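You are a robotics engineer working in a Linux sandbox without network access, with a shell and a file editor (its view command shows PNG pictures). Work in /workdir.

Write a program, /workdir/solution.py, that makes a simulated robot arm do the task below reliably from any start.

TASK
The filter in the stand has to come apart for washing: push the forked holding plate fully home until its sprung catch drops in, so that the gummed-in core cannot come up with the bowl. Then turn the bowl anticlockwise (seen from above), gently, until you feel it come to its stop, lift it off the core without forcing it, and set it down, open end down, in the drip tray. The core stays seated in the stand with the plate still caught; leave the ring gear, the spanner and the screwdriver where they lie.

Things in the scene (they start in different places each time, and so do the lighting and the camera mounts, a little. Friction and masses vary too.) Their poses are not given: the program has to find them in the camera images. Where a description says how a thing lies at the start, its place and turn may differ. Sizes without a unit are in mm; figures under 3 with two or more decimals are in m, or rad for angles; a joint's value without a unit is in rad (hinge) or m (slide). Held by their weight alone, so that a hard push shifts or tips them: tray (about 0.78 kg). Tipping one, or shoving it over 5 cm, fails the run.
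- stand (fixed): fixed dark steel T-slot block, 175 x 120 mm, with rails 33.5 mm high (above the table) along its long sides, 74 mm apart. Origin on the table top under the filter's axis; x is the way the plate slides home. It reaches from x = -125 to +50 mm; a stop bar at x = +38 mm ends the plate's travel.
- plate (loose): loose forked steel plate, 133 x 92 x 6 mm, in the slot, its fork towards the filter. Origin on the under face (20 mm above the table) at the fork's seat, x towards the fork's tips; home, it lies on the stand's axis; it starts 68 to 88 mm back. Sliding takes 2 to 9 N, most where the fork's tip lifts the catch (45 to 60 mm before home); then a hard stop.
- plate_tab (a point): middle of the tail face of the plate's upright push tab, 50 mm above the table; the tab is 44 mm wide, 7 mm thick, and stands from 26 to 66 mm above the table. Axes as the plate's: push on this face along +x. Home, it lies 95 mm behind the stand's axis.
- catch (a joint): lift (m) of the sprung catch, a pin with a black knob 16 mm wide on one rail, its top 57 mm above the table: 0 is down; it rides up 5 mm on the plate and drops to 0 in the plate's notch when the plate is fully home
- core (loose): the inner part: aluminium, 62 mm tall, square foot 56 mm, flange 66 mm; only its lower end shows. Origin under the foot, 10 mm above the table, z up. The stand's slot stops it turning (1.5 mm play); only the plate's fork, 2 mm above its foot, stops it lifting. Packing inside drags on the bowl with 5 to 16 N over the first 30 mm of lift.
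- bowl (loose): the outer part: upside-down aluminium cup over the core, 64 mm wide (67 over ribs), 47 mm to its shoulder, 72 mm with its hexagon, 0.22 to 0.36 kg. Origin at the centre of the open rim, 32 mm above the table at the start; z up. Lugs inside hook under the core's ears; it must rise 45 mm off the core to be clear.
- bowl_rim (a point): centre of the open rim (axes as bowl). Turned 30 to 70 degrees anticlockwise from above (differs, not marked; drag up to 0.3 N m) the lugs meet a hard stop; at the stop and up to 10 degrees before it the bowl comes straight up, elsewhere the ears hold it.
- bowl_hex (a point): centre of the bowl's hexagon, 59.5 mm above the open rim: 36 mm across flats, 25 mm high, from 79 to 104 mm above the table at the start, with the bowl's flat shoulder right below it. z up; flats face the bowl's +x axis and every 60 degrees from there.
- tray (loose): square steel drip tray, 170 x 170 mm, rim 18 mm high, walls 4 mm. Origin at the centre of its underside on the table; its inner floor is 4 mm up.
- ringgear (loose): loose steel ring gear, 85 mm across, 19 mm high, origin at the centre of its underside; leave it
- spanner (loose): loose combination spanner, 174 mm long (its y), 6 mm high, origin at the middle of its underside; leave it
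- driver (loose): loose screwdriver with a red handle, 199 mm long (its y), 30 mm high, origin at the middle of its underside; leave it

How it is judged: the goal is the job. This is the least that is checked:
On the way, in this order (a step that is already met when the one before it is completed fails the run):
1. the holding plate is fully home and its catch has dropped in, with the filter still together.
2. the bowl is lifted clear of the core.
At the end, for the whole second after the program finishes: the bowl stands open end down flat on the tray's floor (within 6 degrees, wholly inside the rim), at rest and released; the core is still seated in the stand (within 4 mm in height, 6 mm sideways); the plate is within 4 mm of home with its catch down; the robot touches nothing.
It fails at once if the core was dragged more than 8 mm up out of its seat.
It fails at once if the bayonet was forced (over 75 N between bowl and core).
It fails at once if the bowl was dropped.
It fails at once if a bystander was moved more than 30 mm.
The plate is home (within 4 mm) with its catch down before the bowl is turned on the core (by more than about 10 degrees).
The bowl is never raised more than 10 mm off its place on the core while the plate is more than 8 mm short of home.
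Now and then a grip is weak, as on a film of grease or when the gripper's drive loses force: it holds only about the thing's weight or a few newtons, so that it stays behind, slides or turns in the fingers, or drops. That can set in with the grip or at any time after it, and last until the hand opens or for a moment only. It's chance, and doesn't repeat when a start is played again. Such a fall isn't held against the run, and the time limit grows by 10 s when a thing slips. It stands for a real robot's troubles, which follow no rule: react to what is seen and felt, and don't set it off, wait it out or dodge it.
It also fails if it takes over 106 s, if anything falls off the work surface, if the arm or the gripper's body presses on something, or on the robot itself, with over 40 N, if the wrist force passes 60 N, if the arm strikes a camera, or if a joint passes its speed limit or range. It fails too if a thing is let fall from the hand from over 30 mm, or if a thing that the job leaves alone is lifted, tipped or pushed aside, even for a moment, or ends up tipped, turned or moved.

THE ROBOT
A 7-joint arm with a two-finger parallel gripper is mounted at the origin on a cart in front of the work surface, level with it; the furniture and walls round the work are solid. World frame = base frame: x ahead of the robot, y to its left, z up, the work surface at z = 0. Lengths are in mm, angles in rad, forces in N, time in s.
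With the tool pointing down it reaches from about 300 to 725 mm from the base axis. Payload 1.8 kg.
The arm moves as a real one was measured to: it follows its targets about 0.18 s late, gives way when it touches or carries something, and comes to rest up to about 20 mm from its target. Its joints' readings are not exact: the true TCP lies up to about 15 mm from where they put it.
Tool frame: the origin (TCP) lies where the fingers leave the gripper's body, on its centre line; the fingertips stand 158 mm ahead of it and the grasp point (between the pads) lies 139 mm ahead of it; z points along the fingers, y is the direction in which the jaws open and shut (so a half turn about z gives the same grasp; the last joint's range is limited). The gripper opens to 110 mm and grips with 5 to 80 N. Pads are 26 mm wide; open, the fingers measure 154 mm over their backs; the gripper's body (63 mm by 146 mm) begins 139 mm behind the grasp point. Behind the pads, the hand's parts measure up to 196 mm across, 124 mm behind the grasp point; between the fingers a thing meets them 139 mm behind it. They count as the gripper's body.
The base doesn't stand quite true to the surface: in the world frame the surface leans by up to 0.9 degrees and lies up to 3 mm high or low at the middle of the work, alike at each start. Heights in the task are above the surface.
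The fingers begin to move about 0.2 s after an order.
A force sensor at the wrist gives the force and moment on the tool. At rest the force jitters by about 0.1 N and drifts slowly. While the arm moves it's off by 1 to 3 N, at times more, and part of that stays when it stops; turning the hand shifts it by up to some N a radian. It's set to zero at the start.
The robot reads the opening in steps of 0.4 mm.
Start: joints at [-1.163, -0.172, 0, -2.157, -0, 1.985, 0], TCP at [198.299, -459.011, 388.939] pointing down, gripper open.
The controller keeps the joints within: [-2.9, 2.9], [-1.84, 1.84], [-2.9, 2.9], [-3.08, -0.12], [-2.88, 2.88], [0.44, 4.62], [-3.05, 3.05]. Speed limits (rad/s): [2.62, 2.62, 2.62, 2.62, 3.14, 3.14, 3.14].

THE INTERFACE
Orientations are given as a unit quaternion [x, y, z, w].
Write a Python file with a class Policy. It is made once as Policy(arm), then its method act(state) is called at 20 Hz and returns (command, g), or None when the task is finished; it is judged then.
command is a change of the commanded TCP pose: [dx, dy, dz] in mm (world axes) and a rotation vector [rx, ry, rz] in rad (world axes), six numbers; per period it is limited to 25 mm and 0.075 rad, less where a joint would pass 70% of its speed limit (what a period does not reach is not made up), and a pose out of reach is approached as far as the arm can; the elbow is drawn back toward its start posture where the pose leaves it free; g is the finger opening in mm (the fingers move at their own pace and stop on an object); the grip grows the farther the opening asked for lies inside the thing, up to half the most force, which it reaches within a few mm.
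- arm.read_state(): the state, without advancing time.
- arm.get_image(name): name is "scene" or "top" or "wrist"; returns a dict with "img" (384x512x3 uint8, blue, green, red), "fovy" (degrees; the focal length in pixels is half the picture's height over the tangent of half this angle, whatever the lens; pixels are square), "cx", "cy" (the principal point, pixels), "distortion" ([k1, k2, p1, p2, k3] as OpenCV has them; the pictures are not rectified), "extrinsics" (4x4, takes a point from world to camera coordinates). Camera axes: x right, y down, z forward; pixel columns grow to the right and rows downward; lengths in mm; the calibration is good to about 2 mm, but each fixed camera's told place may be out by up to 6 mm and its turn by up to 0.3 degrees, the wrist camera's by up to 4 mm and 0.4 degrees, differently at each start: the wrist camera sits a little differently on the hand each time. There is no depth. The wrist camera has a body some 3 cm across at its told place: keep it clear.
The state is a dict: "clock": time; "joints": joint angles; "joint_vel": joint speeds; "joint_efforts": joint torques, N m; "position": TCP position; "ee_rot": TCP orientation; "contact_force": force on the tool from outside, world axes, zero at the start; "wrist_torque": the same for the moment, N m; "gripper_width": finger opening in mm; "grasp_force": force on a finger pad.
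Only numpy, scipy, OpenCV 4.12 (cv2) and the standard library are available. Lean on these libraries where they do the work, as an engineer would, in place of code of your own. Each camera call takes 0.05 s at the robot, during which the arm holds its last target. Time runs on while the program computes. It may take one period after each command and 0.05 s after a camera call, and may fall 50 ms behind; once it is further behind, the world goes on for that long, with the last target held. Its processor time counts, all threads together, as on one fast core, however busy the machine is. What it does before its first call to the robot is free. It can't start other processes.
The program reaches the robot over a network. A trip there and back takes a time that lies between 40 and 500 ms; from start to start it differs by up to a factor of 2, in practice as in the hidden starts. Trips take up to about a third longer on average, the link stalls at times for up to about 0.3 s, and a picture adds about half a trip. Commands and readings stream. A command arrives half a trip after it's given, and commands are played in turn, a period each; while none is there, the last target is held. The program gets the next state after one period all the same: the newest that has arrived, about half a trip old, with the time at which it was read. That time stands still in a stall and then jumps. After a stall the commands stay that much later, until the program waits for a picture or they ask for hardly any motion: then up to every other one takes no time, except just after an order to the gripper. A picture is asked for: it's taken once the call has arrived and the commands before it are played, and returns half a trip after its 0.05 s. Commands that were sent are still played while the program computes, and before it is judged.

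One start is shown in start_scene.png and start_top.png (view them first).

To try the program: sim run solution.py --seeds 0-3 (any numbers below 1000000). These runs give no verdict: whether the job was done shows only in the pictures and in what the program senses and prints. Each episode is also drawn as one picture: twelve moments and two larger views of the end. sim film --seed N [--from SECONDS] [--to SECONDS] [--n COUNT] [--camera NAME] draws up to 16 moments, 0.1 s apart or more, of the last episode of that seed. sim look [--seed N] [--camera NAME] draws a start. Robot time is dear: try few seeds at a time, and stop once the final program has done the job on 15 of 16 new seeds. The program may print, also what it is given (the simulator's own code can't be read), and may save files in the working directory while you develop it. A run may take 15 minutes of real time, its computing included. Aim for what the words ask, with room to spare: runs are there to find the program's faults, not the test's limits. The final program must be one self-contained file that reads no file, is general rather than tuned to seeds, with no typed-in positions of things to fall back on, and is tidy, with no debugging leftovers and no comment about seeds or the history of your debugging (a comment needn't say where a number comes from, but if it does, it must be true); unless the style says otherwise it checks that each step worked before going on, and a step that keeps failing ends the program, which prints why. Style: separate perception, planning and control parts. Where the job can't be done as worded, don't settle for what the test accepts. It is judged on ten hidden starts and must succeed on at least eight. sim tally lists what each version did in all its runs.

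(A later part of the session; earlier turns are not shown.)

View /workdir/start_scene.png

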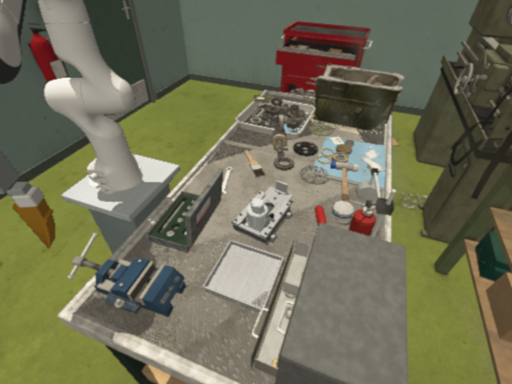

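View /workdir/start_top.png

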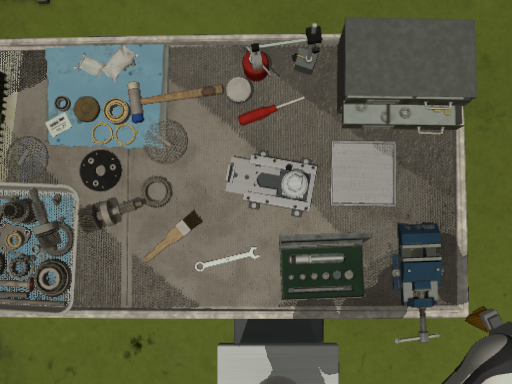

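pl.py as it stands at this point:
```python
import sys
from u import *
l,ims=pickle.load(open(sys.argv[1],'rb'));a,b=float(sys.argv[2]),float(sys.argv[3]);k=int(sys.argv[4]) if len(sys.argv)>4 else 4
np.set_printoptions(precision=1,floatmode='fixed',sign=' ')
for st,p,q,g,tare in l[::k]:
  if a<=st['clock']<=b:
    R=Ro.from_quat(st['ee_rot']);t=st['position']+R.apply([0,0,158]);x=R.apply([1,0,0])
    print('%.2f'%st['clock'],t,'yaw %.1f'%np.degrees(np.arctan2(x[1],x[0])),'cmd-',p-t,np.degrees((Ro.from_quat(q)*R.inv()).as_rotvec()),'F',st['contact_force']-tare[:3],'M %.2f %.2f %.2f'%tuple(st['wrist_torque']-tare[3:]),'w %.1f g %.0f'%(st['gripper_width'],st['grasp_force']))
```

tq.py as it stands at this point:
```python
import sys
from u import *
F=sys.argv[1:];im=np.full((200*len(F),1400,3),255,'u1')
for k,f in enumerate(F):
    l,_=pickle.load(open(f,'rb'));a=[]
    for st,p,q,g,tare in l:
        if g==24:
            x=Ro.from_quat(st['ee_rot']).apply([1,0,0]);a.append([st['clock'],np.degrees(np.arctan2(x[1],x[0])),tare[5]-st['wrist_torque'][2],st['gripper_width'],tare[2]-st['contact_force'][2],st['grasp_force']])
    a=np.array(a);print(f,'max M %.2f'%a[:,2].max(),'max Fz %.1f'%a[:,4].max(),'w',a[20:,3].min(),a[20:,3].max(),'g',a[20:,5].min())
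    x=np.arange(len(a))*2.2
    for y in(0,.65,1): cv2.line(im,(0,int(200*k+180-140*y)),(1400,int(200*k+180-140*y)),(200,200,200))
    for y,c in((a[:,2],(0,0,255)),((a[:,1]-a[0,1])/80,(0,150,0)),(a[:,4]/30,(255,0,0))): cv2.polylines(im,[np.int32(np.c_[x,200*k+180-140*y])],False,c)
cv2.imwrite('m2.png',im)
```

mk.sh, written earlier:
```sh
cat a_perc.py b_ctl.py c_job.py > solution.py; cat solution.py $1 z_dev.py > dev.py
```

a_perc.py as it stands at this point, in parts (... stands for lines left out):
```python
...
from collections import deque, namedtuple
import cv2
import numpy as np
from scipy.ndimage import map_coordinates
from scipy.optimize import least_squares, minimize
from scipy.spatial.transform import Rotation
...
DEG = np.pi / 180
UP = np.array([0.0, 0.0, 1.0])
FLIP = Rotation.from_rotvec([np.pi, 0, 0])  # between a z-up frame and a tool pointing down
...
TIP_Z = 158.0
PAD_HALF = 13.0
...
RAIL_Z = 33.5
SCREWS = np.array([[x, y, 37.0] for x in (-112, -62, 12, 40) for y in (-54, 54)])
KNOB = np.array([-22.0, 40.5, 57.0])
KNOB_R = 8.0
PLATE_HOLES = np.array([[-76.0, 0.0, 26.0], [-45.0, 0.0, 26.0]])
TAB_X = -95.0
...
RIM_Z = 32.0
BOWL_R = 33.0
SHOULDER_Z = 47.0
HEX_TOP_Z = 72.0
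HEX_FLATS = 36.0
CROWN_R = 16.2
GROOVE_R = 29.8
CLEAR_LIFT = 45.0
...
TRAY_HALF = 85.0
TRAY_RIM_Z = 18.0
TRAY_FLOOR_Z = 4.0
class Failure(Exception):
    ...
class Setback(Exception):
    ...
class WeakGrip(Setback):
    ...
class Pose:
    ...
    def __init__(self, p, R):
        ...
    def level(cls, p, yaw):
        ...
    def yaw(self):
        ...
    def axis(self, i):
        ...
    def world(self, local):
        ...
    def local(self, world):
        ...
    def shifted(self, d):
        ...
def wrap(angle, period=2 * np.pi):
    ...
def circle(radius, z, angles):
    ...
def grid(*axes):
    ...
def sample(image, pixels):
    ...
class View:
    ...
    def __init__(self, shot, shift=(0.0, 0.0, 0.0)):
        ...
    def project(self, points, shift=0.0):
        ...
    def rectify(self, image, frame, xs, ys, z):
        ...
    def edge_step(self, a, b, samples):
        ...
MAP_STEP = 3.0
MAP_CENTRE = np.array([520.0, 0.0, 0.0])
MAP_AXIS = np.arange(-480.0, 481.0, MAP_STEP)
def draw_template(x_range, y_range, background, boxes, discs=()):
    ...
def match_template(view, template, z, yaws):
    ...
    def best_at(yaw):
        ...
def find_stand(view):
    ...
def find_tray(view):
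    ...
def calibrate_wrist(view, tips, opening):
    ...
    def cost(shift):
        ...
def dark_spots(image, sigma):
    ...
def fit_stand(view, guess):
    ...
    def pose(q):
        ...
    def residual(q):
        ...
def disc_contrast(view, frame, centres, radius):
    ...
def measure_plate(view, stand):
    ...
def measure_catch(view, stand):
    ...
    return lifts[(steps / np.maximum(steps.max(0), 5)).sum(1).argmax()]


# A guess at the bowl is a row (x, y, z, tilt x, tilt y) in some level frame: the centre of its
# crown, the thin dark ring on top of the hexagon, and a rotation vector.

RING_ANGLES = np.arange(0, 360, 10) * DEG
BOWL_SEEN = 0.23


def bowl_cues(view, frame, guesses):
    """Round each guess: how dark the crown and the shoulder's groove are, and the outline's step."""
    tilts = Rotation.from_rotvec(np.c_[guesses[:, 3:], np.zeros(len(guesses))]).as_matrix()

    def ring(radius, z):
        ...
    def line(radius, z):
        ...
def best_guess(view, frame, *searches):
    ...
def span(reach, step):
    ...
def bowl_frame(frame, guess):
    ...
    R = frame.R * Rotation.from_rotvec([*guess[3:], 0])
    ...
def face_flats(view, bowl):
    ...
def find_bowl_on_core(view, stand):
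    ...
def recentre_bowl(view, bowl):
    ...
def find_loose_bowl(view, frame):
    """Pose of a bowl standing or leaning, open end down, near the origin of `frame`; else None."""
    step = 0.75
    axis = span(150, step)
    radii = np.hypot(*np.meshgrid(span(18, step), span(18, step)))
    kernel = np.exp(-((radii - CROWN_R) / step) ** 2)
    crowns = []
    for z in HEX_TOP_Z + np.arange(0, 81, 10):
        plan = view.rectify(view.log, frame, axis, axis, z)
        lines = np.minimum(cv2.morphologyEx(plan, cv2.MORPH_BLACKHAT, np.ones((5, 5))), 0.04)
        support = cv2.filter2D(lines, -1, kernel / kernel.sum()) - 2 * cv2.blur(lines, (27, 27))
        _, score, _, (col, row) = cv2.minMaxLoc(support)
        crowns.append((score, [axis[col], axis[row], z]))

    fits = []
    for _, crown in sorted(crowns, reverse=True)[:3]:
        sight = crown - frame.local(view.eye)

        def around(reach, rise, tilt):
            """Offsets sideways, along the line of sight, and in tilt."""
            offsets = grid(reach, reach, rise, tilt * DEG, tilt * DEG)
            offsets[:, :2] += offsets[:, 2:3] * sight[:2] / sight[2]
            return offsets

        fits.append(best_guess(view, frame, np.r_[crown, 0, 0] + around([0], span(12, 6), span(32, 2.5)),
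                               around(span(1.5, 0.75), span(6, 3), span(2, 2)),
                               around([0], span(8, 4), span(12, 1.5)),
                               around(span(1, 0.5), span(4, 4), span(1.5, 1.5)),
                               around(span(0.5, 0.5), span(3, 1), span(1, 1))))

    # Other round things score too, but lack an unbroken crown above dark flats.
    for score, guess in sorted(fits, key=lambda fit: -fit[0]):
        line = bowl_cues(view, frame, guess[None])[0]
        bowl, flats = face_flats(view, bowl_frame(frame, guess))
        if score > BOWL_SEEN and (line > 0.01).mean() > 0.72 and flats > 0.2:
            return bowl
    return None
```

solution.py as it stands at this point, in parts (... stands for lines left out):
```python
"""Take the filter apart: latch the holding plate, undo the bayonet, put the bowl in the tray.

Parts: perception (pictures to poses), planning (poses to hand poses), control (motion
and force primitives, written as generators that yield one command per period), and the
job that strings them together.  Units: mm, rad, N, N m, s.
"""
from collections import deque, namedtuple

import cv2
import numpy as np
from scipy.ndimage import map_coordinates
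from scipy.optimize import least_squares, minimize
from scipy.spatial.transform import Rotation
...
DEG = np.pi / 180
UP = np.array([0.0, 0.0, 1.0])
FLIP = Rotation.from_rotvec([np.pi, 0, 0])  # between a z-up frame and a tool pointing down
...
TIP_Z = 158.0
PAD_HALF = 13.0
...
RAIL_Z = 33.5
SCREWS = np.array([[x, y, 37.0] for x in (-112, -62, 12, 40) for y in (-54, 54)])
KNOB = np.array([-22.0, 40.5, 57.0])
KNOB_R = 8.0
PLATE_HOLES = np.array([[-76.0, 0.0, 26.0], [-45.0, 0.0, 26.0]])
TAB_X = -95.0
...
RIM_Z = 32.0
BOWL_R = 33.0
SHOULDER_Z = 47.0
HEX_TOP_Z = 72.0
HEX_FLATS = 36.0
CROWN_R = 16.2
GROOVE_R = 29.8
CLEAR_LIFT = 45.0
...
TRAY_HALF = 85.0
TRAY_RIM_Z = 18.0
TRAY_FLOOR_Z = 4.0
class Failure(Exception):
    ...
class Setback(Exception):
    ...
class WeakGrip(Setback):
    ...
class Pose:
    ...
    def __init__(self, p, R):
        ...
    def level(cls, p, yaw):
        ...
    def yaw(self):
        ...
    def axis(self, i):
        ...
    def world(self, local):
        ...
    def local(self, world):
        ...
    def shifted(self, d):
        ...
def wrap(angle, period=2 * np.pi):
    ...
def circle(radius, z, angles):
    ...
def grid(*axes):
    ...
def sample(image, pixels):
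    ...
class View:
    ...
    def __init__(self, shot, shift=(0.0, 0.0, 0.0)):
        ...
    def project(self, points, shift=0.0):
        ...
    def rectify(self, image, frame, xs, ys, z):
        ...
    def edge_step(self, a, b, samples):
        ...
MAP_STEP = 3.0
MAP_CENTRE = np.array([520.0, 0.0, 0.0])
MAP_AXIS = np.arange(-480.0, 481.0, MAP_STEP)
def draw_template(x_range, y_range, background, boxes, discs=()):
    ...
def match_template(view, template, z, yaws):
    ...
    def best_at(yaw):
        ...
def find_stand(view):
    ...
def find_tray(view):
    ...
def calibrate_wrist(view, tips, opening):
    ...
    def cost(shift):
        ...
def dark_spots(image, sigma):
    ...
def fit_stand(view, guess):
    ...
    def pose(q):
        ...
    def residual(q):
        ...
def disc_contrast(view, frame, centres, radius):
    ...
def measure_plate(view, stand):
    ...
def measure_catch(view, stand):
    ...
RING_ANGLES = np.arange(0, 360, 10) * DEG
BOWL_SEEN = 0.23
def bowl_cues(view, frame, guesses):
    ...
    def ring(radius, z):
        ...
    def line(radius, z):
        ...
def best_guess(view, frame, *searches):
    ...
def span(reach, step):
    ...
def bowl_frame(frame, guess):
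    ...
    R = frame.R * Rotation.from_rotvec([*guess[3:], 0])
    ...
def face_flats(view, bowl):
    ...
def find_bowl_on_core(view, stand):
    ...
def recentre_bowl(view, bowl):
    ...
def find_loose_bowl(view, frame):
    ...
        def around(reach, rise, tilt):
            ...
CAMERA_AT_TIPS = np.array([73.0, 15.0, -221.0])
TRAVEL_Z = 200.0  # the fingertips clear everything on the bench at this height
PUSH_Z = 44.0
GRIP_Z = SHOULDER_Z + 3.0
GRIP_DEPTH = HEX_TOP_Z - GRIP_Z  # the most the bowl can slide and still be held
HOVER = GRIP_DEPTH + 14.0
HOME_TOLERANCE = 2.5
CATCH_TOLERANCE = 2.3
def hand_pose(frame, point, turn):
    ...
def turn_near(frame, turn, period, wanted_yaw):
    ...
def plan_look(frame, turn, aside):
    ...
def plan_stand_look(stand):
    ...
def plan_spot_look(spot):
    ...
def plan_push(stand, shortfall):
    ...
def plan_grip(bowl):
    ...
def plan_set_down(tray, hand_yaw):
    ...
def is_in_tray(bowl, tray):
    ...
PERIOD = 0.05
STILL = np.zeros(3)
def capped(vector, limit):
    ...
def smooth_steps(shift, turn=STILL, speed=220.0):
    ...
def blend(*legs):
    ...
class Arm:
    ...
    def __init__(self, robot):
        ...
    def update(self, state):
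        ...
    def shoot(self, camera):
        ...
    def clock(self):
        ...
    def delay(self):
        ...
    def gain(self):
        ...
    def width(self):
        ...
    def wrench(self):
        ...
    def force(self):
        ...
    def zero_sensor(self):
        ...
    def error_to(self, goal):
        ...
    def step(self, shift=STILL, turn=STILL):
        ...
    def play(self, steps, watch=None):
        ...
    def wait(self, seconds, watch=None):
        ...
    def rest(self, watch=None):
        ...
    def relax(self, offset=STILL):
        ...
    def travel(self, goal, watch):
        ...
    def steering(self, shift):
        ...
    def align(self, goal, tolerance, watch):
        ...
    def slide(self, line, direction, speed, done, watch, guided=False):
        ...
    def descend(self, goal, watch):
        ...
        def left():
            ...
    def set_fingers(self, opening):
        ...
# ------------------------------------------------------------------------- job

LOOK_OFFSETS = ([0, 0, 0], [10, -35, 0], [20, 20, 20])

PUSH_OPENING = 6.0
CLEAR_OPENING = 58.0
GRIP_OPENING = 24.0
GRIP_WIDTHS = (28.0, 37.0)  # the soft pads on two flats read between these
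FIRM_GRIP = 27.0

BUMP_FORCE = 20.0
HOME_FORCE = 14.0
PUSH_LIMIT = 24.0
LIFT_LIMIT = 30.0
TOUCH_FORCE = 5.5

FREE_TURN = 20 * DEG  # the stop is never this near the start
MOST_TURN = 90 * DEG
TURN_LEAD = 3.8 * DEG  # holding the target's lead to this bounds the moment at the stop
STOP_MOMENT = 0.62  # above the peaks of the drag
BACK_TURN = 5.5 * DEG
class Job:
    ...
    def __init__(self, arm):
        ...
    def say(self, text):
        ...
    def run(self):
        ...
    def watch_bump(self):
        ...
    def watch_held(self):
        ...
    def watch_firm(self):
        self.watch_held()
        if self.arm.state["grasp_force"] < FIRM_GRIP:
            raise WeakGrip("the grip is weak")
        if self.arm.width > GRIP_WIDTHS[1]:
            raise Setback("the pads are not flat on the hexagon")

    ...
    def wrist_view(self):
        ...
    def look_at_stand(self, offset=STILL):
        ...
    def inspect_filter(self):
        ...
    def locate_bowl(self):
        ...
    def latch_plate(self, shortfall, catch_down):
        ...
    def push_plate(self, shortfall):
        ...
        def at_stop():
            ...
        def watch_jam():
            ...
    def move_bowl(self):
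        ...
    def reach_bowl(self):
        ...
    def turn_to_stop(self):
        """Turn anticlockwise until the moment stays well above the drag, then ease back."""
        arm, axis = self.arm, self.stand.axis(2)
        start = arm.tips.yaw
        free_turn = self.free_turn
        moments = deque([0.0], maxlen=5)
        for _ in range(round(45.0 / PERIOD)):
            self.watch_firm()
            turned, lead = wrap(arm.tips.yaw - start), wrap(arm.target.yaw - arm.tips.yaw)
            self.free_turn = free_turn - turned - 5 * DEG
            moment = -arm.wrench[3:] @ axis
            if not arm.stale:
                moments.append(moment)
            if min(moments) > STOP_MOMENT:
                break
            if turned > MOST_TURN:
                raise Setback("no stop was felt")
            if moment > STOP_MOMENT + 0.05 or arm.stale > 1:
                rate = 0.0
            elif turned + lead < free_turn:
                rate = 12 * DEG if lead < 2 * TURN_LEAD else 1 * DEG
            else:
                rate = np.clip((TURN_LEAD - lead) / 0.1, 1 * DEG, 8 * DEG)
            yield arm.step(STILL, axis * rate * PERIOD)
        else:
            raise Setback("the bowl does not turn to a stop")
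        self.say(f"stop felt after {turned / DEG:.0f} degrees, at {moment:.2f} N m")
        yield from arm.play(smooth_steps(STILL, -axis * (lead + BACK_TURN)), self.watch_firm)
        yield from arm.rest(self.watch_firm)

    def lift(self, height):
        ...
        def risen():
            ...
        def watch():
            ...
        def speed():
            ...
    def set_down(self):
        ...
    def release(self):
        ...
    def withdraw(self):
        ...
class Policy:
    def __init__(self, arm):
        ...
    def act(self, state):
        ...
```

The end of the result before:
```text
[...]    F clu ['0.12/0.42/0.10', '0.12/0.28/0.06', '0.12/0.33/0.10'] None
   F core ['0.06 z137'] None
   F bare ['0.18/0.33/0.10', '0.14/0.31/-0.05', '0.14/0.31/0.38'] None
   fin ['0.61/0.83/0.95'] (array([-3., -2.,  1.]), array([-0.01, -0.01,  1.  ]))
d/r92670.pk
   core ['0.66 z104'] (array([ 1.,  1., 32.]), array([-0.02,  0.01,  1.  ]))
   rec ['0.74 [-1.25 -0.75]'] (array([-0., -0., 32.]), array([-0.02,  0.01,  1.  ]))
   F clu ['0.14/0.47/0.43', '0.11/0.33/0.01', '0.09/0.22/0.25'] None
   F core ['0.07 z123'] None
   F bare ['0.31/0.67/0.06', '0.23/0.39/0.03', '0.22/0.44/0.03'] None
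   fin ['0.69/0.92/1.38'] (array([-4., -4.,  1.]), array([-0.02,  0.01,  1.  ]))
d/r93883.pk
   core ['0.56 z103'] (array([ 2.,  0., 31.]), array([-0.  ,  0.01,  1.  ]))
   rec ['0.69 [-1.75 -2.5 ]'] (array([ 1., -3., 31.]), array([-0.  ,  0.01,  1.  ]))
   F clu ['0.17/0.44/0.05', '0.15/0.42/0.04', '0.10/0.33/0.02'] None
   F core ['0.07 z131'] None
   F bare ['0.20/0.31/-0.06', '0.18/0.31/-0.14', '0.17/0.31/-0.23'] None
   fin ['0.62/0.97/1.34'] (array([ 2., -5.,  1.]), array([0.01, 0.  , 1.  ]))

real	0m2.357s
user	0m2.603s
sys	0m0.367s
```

```bash
cd /workdir; sed -i 's/if score > BOWL_SEEN and (line > 0.01).mean() > 0.72 and flats > 0.2:/if score > LOOSE_BOWL_SEEN and (line > 0.01).mean() > 0.6 and flats > 0.2:/; s/^BOWL_SEEN = 0.23/BOWL_SEEN = 0.23\nLOOSE_BOWL_SEEN = 0.35/; s/but lack an unbroken crown above dark flats/but lack a nearly whole crown above dark flats/' a_perc.py; sh mk.sh i.py; sim run dev.py --seeds 12
```

```text
seed 12: ran (102.06 s, 4.42 s of it while the program computed)
  peaks (forces smoothed over 0.04 s; joint_speed as a share of its limit): {'wrist_N': 17.03, 'joint_speed': 0.49}
  printed:
     20.0 s  plate -0.5 mm from home, catch -0.5 mm up
     42.8 s  no stop was felt
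    48.5667 [293.31 154.03  32.69] [-0.    0.01  1.  ]
     56.6 s  stop felt after 4 degrees, at 0.72 N m
     60.6 s  bowl lifted clear
    79.7583 [69.05 -3.36  9.45] [-0.09 -0.33  0.94]
     90.5 s  bowl lifted clear
    99.8917 [-3.48 -4.55  0.69] [-0.01 -0.01  1.  ]
     99.9 s  done: the bowl stands in the tray, 6 mm from its middle
    d/r65578.pk
seed 12 drawn, picture: /workdir/pics/film_20_12.png
1 run
```

```bash
cd /workdir; python3 pl.py d/r65578.pk 26 44 8 | cut -c1-39,82-; python3 tq.py d/r65578.pk
```

View /workdir/pics/film_20_12.png

```text
26.30 [536.7 -33.1  84.3] yaw 6.8 cmd-  0.1  0.2] M -0.06 0.05 -0.01 w 33.3 g 39
26.69 [536.7 -33.0  84.3] yaw 10.8 cmd-  0.1  0.3] M -0.00 -0.01 -0.10 w 33.3 g 39
27.10 [536.7 -33.1  84.2] yaw 15.2 cmd-  0.4 -0.3] M -0.05 0.04 -0.29 w 33.3 g 39
27.49 [536.6 -33.3  84.2] yaw 19.7 cmd- -0.2 -0.2] M -0.11 -0.08 -0.30 w 33.6 g 39
27.85 [536.6 -33.5  84.2] yaw 23.9 cmd-  0.0 -0.1] M -0.13 0.04 -0.40 w 34.0 g 39
28.29 [536.6 -33.5  84.2] yaw 26.3 cmd- -0.6  0.5] M -0.17 0.05 -0.36 w 34.0 g 39
28.68 [536.6 -33.6  84.1] yaw 28.6 cmd- -0.3  0.1] M -0.17 0.01 -0.37 w 34.4 g 39
29.08 [536.5 -33.7  84.1] yaw 30.9 cmd- -0.2  0.2] M -0.20 -0.00 -0.31 w 34.4 g 39
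29.49 [536.5 -33.8  84.0] yaw 32.5 cmd- -0.4  0.1] M -0.22 -0.05 -0.26 w 34.8 g 39
29.89 [536.5 -33.8  84.0] yaw 34.0 cmd- -0.5  0.2] M -0.27 -0.03 -0.27 w 34.8 g 39
30.29 [536.5 -33.9  84.0] yaw 36.0 cmd- -0.6 -0.4] M -0.28 -0.06 -0.21 w 34.8 g 39
30.70 [536.5 -34.0  84.0] yaw 38.2 cmd- -0.3  0.1] M -0.30 -0.07 -0.17 w 34.8 g 39
31.09 [536.4 -34.1  83.9] yaw 40.3 cmd- -0.8  0.3] M -0.35 -0.10 -0.13 w 35.2 g 39
31.42 [536.4 -34.2  83.9] yaw 42.0 cmd- -0.8  0.4] M -0.35 -0.15 -0.07 w 35.2 g 39
31.88 [536.4 -34.3  83.8] yaw 44.6 cmd- -0.9  0.3] M -0.36 -0.16 -0.03 w 35.2 g 39
32.27 [536.6 -34.1  83.8] yaw 46.9 cmd- -0.6  0.7] M -0.21 -0.03 0.03 w 34.8 g 39
32.58 [536.6 -33.5  83.7] yaw 48.7 cmd- -0.0  0.5] M -0.25 0.08 -0.05 w 34.8 g 40
33.10 [536.9 -34.2  83.7] yaw 51.4 cmd- -0.8  0.5] M -0.26 -0.03 -0.12 w 34.8 g 40
33.47 [536.9 -34.2  83.7] yaw 53.2 cmd- -0.6  0.2] M -0.34 -0.08 -0.42 w 34.8 g 40
33.88 [537.1 -33.8  83.7] yaw 55.1 cmd- -0.3  0.4] M -0.11 0.04 -0.34 w 34.8 g 40
34.29 [537.2 -33.9  83.7] yaw 57.0 cmd- -0.6  1.4] M -0.33 0.32 -0.30 w 34.8 g 40
34.69 [537.2 -33.9  83.7] yaw 59.0 cmd- -0.5  0.9] M -0.36 0.25 -0.34 w 34.8 g 40
35.08 [537.2 -33.9  83.7] yaw 60.9 cmd- -0.6  0.8] M -0.22 0.16 -0.34 w 34.8 g 40
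35.49 [537.3 -34.0  83.7] yaw 63.0 cmd- -0.4  0.8] M -0.39 0.09 -0.27 w 34.8 g 40
35.88 [537.4 -34.0  83.7] yaw 64.9 cmd- -0.5  0.8] M -0.37 0.18 -0.33 w 34.8 g 40
36.29 [537.5 -34.3  83.7] yaw 66.9 cmd- -0.1  0.9] M -0.28 0.17 -0.28 w 34.8 g 40
36.69 [537.6 -34.4  83.7] yaw 68.5 cmd- -0.8  1.3] M -0.50 0.24 -0.33 w 34.8 g 40
37.10 [537.7 -33.9  83.7] yaw 70.1 cmd- -0.1  2.4] M -0.38 0.63 -0.28 w 34.8 g 40
37.49 [537.8 -33.9  83.7] yaw 71.9 cmd- -0.7  1.9] M -0.46 0.55 -0.32 w 34.8 g 40
37.90 [537.8 -33.9  83.7] yaw 73.8 cmd- -0.1  1.4] M -0.25 0.51 -0.28 w 34.8 g 40
38.30 [537.9 -33.9  83.7] yaw 75.9 cmd-  0.1  2.0] M -0.32 0.48 -0.21 w 34.8 g 40
38.67 [537.9 -34.0  83.7] yaw 77.6 cmd- -0.7  2.0] M -0.57 0.49 -0.21 w 34.8 g 40
39.08 [537.9 -34.1  83.7] yaw 79.5 cmd- -1.1  1.6] M -0.62 0.43 -0.25 w 34.8 g 40
39.48 [538.0 -34.0  83.7] yaw 81.4 cmd- -1.0  1.8] M -0.61 0.43 -0.25 w 34.8 g 40
39.88 [538.0 -34.1  83.7] yaw 83.2 cmd- -0.8  1.5] M -0.64 0.39 -0.35 w 34.8 g 40
40.30 [538.1 -34.0  83.7] yaw 85.0 cmd- -0.5  1.6] M -0.57 0.38 -0.26 w 34.8 g 40
40.69 [538.2 -34.0  83.7] yaw 86.8 cmd- -0.3  1.7] M -0.53 0.35 -0.26 w 34.8 g 40
41.10 [538.2 -33.9  83.7] yaw 88.7 cmd- -0.4  1.5] M -0.61 0.35 -0.29 w 34.8 g 40
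41.50 [538.3 -33.9  83.7] yaw 90.4 cmd- -0.6  1.7] M -0.59 0.32 -0.31 w 34.8 g 40
41.87 [538.2 -34.0  83.7] yaw 92.2 cmd- -1.1  1.6] M -0.81 0.31 -0.26 w 34.8 g 40
42.30 [538.4 -34.0  83.7] yaw 94.2 cmd- -0.6  1.7] M -0.72 0.30 -0.18 w 34.8 g 40
42.69 [538.4 -34.0  83.7] yaw 96.0 cmd- -1.1  1.6] M -0.74 0.30 -0.28 w 34.8 g 40
43.10 [538.5 -34.1  83.7] yaw 97.8 cmd- -1.5  1.2] M -0.89 0.27 -0.34 w 34.8 g 40
43.49 [538.5 -34.2  83.7] yaw 97.8 cmd-  0.4  1.4] M -0.32 0.31 -0.13 w 34.8 g 40
43.90 [538.5 -34.2  83.7] yaw 97.6 cmd-  0.5  1.5] M -0.32 0.33 -0.11 w 34.8 g 40
d/r65578.pk max M 0.80 max Fz 18.1 w 33.264 57.834 g 0.0
```

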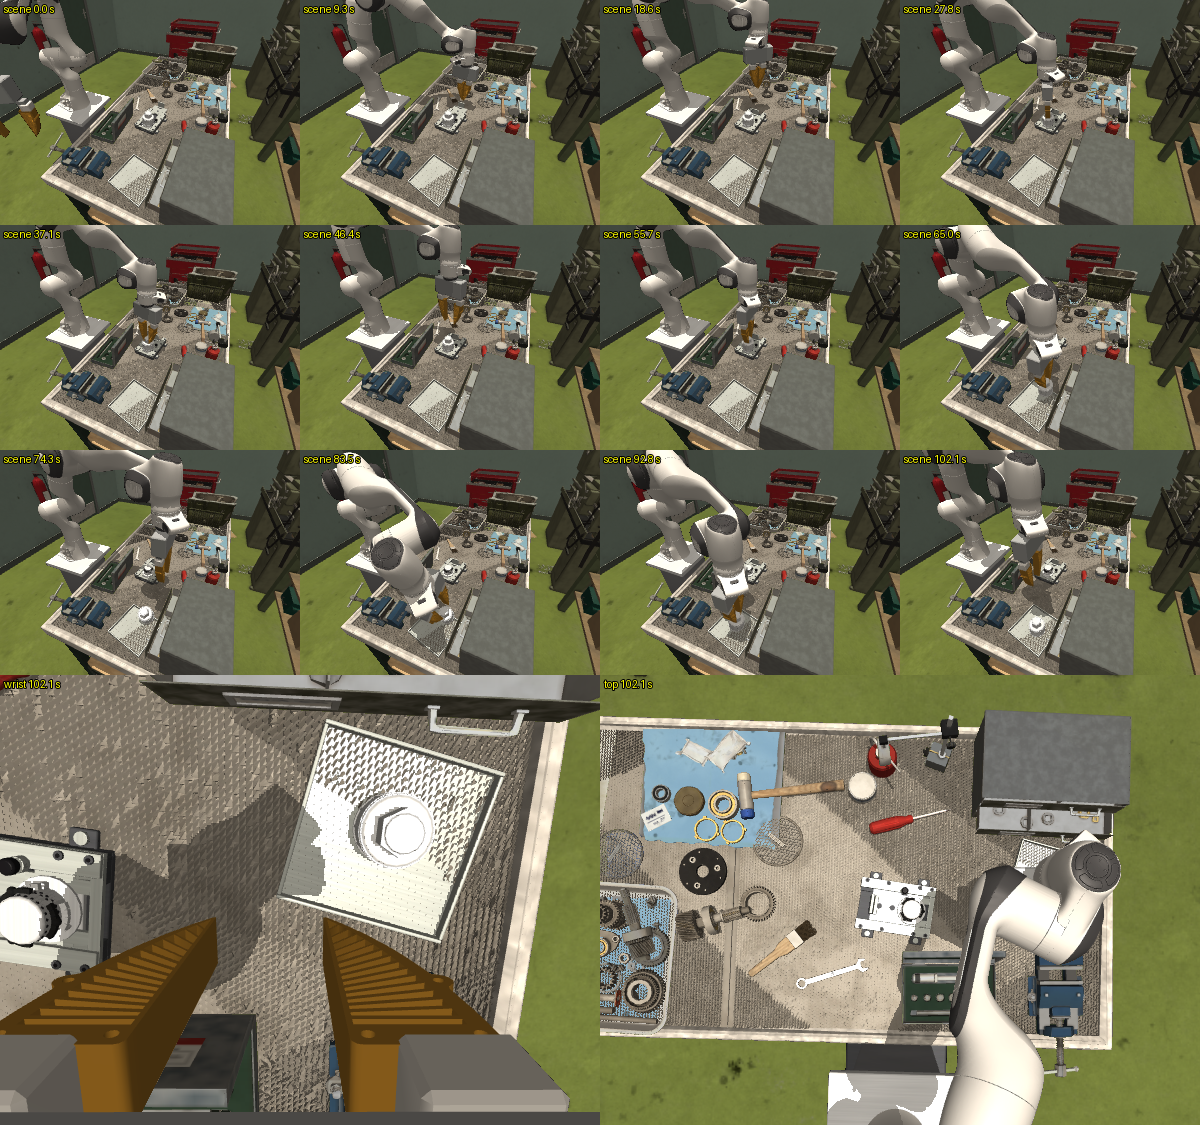

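```bash
cd /workdir; python3 - <<'E'
def rep(a,b):
    global s
    assert a in s,a
    s=s.replace(a,b)
s=open('c_job.py').read()
rep("        start = arm.tips.yaw\n","        start, start_width = arm.tips.yaw, arm.width\n")
rep('''            if turned > MOST_TURN:''','''            if arm.width > start_width + CAM_OUT:
                raise Setback("the hexagon turns in the fingers")
            if turned > MOST_TURN:''')
rep("FIRM_GRIP = 27.0","FIRM_GRIP = 27.0\nCAM_OUT = 1.3  # the hexagon's corners have forced the fingers apart")
rep("# the soft pads on two flats read between these","# the soft pads on the hexagon read between these")
rep("the pads are not flat on the hexagon","the fingers stand too wide for the hexagon")
open('c_job.py','w').write(s)
E
sh mk.sh; python3 -m pyflakes solution.py 2>/dev/null; awk 'length>112' solution.py; sim run solution.py --seeds 200-207
```

```text
solution.py:7:1: 'collections.namedtuple' imported but unused
seed 200: ran (60.48 s, 1.16 s of it while the program computed)
  peaks (forces smoothed over 0.04 s; joint_speed as a share of its limit): {'wrist_N': 17.68, 'joint_speed': 0.44}
  printed:
     20.7 s  plate -0.5 mm from home, catch 0.0 mm up
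     42.2 s  stop felt after 57 degrees, at 0.71 N m
     46.6 s  bowl lifted clear
     58.4 s  done: the bowl stands in the tray, 7 mm from its middle
seed 201: ran (59.13 s, 1.18 s of it while the program computed)
  peaks (forces smoothed over 0.04 s; joint_speed as a share of its limit): {'wrist_N': 18.18, 'joint_speed': 0.42}
  printed:
     20.5 s  plate -0.5 mm from home, catch -0.8 mm up
     41.4 s  stop felt after 61 degrees, at 0.73 N m
     45.8 s  bowl lifted clear
     57.0 s  done: the bowl stands in the tray, 7 mm from its middle
seed 202: ran (54.9 s, 1.22 s of it while the program computed)
  peaks (forces smoothed over 0.04 s; joint_speed as a share of its limit): {'wrist_N': 17.92, 'joint_speed': 0.45}
  printed:
     19.3 s  plate -0.5 mm from home, catch 0.5 mm up
     37.5 s  stop felt after 61 degrees, at 0.75 N m
     41.6 s  bowl lifted clear
     52.8 s  done: the bowl stands in the tray, 6 mm from its middle
seed 203: ran (54.97 s, 1.19 s of it while the program computed)
  peaks (forces smoothed over 0.04 s; joint_speed as a share of its limit): {'wrist_N': 19.15, 'joint_speed': 0.44}
  printed:
     21.1 s  plate -0.5 mm from home, catch -0.2 mm up
     36.9 s  stop felt after 41 degrees, at 0.76 N m
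     41.4 s  bowl lifted clear
     52.9 s  done: the bowl stands in the tray, 5 mm from its middle
seed 204: ran (59.91 s, 1.24 s of it while the program computed)
  peaks (forces smoothed over 0.04 s; joint_speed as a share of its limit): {'wrist_N': 18.15, 'joint_speed': 0.46}
  printed:
     20.6 s  plate -0.5 mm from home, catch 0.0 mm up
     42.8 s  stop felt after 81 degrees, at 0.72 N m
     47.0 s  bowl lifted clear
     57.8 s  done: the bowl stands in the tray, 6 mm from its middle
seed 205: ran (53.94 s, 1.28 s of it while the program computed)
  peaks (forces smoothed over 0.04 s; joint_speed as a share of its limit): {'wrist_N': 19.37, 'joint_speed': 0.43}
  printed:
     20.9 s  plate -0.5 mm from home, catch 0.0 mm up
     36.7 s  stop felt after 42 degrees, at 0.75 N m
     41.1 s  bowl lifted clear
     51.8 s  done: the bowl stands in the tray, 5 mm from its middle
seed 206: ran (55.07 s, 1.29 s of it while the program computed)
  peaks (forces smoothed over 0.04 s; joint_speed as a share of its limit): {'wrist_N': 18.51, 'joint_speed': 0.43}
  printed:
     20.7 s  plate -0.0 mm from home, catch -0.5 mm up
     38.1 s  stop felt after 51 degrees, at 0.75 N m
     42.3 s  bowl lifted clear
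     52.9 s  done: the bowl stands in the tray, 8 mm from its middle
seed 207: ran (58.1 s, 1.17 s of it while the program computed)
  peaks (forces smoothed over 0.04 s; joint_speed as a share of its limit): {'wrist_N': 18.63, 'joint_speed': 0.45}
  printed:
     19.8 s  plate -0.5 mm from home, catch 0.5 mm up
     26.8 s  the grip is weak
     41.8 s  stop felt after 57 degrees, at 0.72 N m
     45.9 s  bowl lifted clear
     56.0 s  done: the bowl stands in the tray, 6 mm from its middle
seed 200 drawn, picture: /workdir/pics/film_28_200.png
seed 201 drawn, picture: /workdir/pics/film_28_201.png
seed 202 drawn, picture: /workdir/pics/film_28_202.png
seed 203 drawn, picture: /workdir/pics/film_28_203.png
seed 204 drawn, picture: /workdir/pics/film_28_204.png
seed 205 drawn, picture: /workdir/pics/film_28_205.png
seed 206 drawn, picture: /workdir/pics/film_28_206.png
seed 207 drawn, picture: /workdir/pics/film_28_207.png
8 run
```

```bash
cd /workdir; sed -i 's/from collections import deque, namedtuple/from collections import deque/' a_perc.py; sh mk.sh; python3 -m pyflakes solution.py; sim run solution.py --seeds 208-215 | grep -v drawn; python3 -c "
import cv2,numpy as np,glob
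o=[]
for s in range(200,216):
    im=cv2.imread(sorted(glob.glob(f'pics/film_*_{s}.png'))[-1])[675:]
    w=cv2.resize(im[:300,:600],(480,240));t=cv2.resize(im[60:360,600:],(480,240));cv2.putText(w,str(s),(5,230),0,.7,(0,255,255),2);o.append(np.hstack([w,t]))
cv2.imwrite('m.png',np.vstack([np.hstack(o[i:i+2]) for i in range(0,16,2)]))"; sim tally
```

View /workdir/m.png

```text
seed 208: ran (57.24 s, 2.84 s of it while the program computed)
  peaks (forces smoothed over 0.04 s; joint_speed as a share of its limit): {'wrist_N': 19.4, 'joint_speed': 0.45}
  printed:
     19.4 s  plate -0.5 mm from home, catch -0.8 mm up
     34.4 s  stop felt after 47 degrees, at 0.76 N m
     38.7 s  bowl lifted clear
     55.1 s  done: the bowl stands in the tray, 5 mm from its middle
seed 209: ran (55.0 s, 1.15 s of it while the program computed)
  peaks (forces smoothed over 0.04 s; joint_speed as a share of its limit): {'wrist_N': 18.66, 'joint_speed': 0.46}
  printed:
     21.4 s  plate -0.5 mm from home, catch -0.5 mm up
     37.9 s  stop felt after 56 degrees, at 0.71 N m
     42.0 s  bowl lifted clear
     53.0 s  done: the bowl stands in the tray, 5 mm from its middle
seed 210: ran (60.77 s, 1.19 s of it while the program computed)
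  peaks (forces smoothed over 0.04 s; joint_speed as a share of its limit): {'wrist_N': 17.56, 'joint_speed': 0.46}
  printed:
     21.7 s  plate -0.0 mm from home, catch -0.8 mm up
     43.2 s  stop felt after 67 degrees, at 0.72 N m
     47.5 s  bowl lifted clear
     58.6 s  done: the bowl stands in the tray, 6 mm from its middle
seed 211: ran (96.99 s, 1.46 s of it while the program computed)
  peaks (forces smoothed over 0.04 s; joint_speed as a share of its limit): {'wrist_N': 20.17, 'joint_speed': 0.45}
  printed:
     21.2 s  plate -0.5 mm from home, catch -0.8 mm up
     32.1 s  the hexagon turns in the fingers
     53.6 s  the hexagon turns in the fingers
     79.9 s  stop felt after 51 degrees, at 0.76 N m
     84.4 s  bowl lifted clear
     94.8 s  done: the bowl stands in the tray, 4 mm from its middle
seed 212: ran (54.24 s, 1.12 s of it while the program computed)
  peaks (forces smoothed over 0.04 s; joint_speed as a share of its limit): {'wrist_N': 17.23, 'joint_speed': 0.45}
  printed:
     20.4 s  plate -1.0 mm from home, catch 1.5 mm up
     37.0 s  stop felt after 46 degrees, at 0.68 N m
     41.2 s  bowl lifted clear
     52.2 s  done: the bowl stands in the tray, 5 mm from its middle
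seed 213: ran (50.1 s, 1.12 s of it while the program computed)
  peaks (forces smoothed over 0.04 s; joint_speed as a share of its limit): {'wrist_N': 18.34, 'joint_speed': 0.45}
  printed:
     20.1 s  plate -0.5 mm from home, catch -0.2 mm up
     33.8 s  stop felt after 41 degrees, at 0.76 N m
     38.1 s  bowl lifted clear
     48.0 s  done: the bowl stands in the tray, 5 mm from its middle
seed 214: ran (56.76 s, 1.21 s of it while the program computed)
  peaks (forces smoothed over 0.04 s; joint_speed as a share of its limit): {'wrist_N': 17.11, 'joint_speed': 0.47}
  printed:
     22.1 s  plate -0.5 mm from home, catch -0.2 mm up
     39.4 s  stop felt after 59 degrees, at 0.70 N m
     43.6 s  bowl lifted clear
     54.6 s  done: the bowl stands in the tray, 6 mm from its middle
seed 215: ran (63.34 s, 1.23 s of it while the program computed)
  peaks (forces smoothed over 0.04 s; joint_speed as a share of its limit): {'wrist_N': 19.99, 'joint_speed': 0.46}
  printed:
     20.2 s  plate -0.0 mm from home, catch -0.8 mm up
     44.3 s  stop felt after 85 degrees, at 0.74 N m
     48.5 s  bowl lifted clear
     61.2 s  done: the bowl stands in the tray, 8 mm from its middle
8 run
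versions 1-3: 3 runs
version 4, dev.py: 1 runs, on seeds 1; peak wrist force 32 N, highest fall 0 mm, largest shift of a thing to be left alone 0 mm
version 5, dev.py: 1 runs, on seeds 1; peak wrist force 1 N, highest fall 0 mm, largest shift of a thing to be left alone 0 mm
version 6, dev.py: 1 runs, on seeds 1; peak wrist force 20 N, highest fall 0 mm, largest shift of a thing to be left alone 0 mm
version 7, dev.py: 4 runs, on seeds 2-5; peak wrist force 20 N, highest fall 1 mm, largest shift of a thing to be left alone 0 mm
version 8, dev.py: 1 runs, on seeds 6; peak wrist force 18 N, highest fall 1 mm, largest shift of a thing to be left alone 0 mm
version 9, dev.py: 1 runs, on seeds 7; peak wrist force 19 N, highest fall 25 mm, largest shift of a thing to be left alone 0 mm
version 10, dev.py: 2 runs, on seeds 11,14; peak wrist force 20 N, highest fall 77 mm, largest shift of a thing to be left alone 0 mm
version 11, solution.py: 4 runs, on seeds 100-103; peak wrist force 20 N, highest fall 1 mm, largest shift of a thing to be left alone 0 mm
version 12, dev.py: 1 runs, on seeds 12; peak wrist force 17 N, highest fall 0 mm, largest shift of a thing to be left alone 0 mm
version 13, dev.py: 1 runs, on seeds 12; peak wrist force 17 N, highest fall 0 mm, largest shift of a thing to be left alone 0 mm
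version 14, solution.py: 8 runs, on seeds 200-207; peak wrist force 19 N, highest fall 1 mm, largest shift of a thing to be left alone 0 mm
version 15, solution.py as it stands: 8 runs, on seeds 208-215; peak wrist force 20 N, highest fall 1 mm, largest shift of a thing to be left alone 0 mm
```

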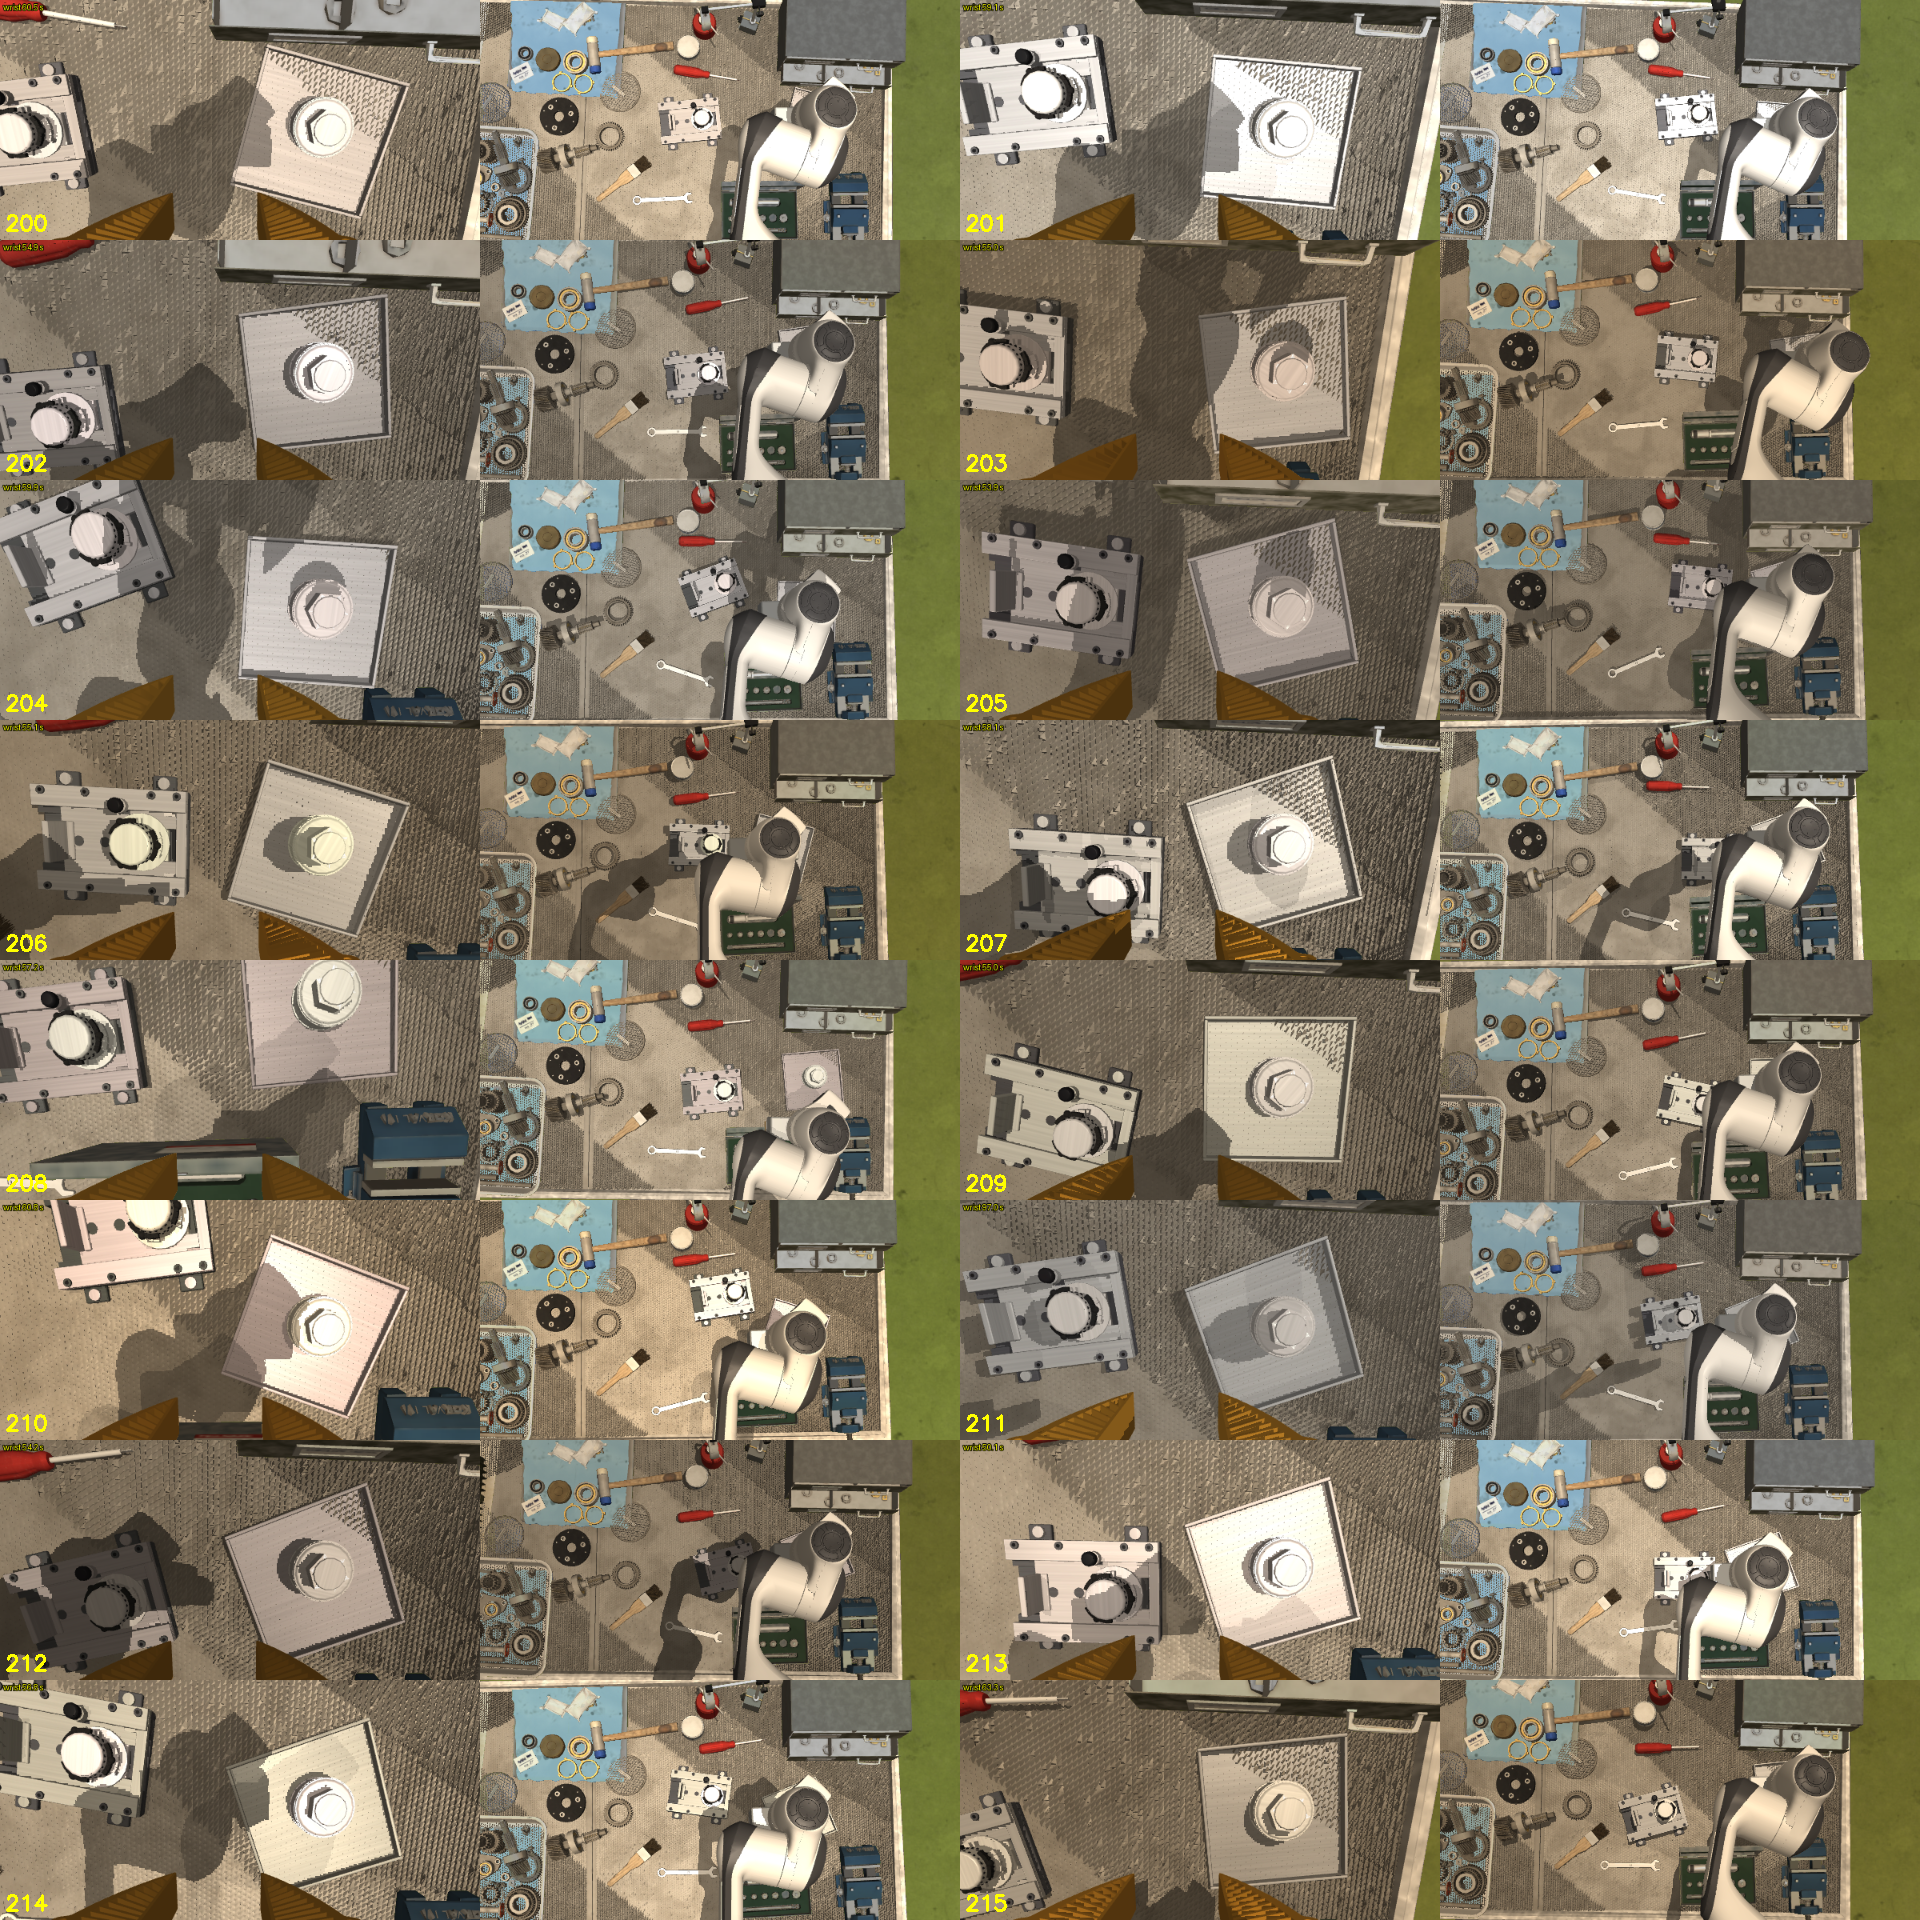

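```bash
cd /workdir; mkdir -p /tmp/scratch; for f in *; do case $f in solution.py|start_*.png|pics) ;; *) mv $f /tmp/scratch/;; esac; done; ls; python3 -m pyflakes solution.py; grep -n -i "seed\|pickle\|open(" solution.py; wc -l solution.py; sim tally | tail -1
```

```text
pics
solution.py
start_scene.png
start_top.png
975 solution.py
version 15, solution.py as it stands: 8 runs, on seeds 208-215; peak wrist force 20 N, highest fall 1 mm, largest shift of a thing to be left alone 0 mm
```

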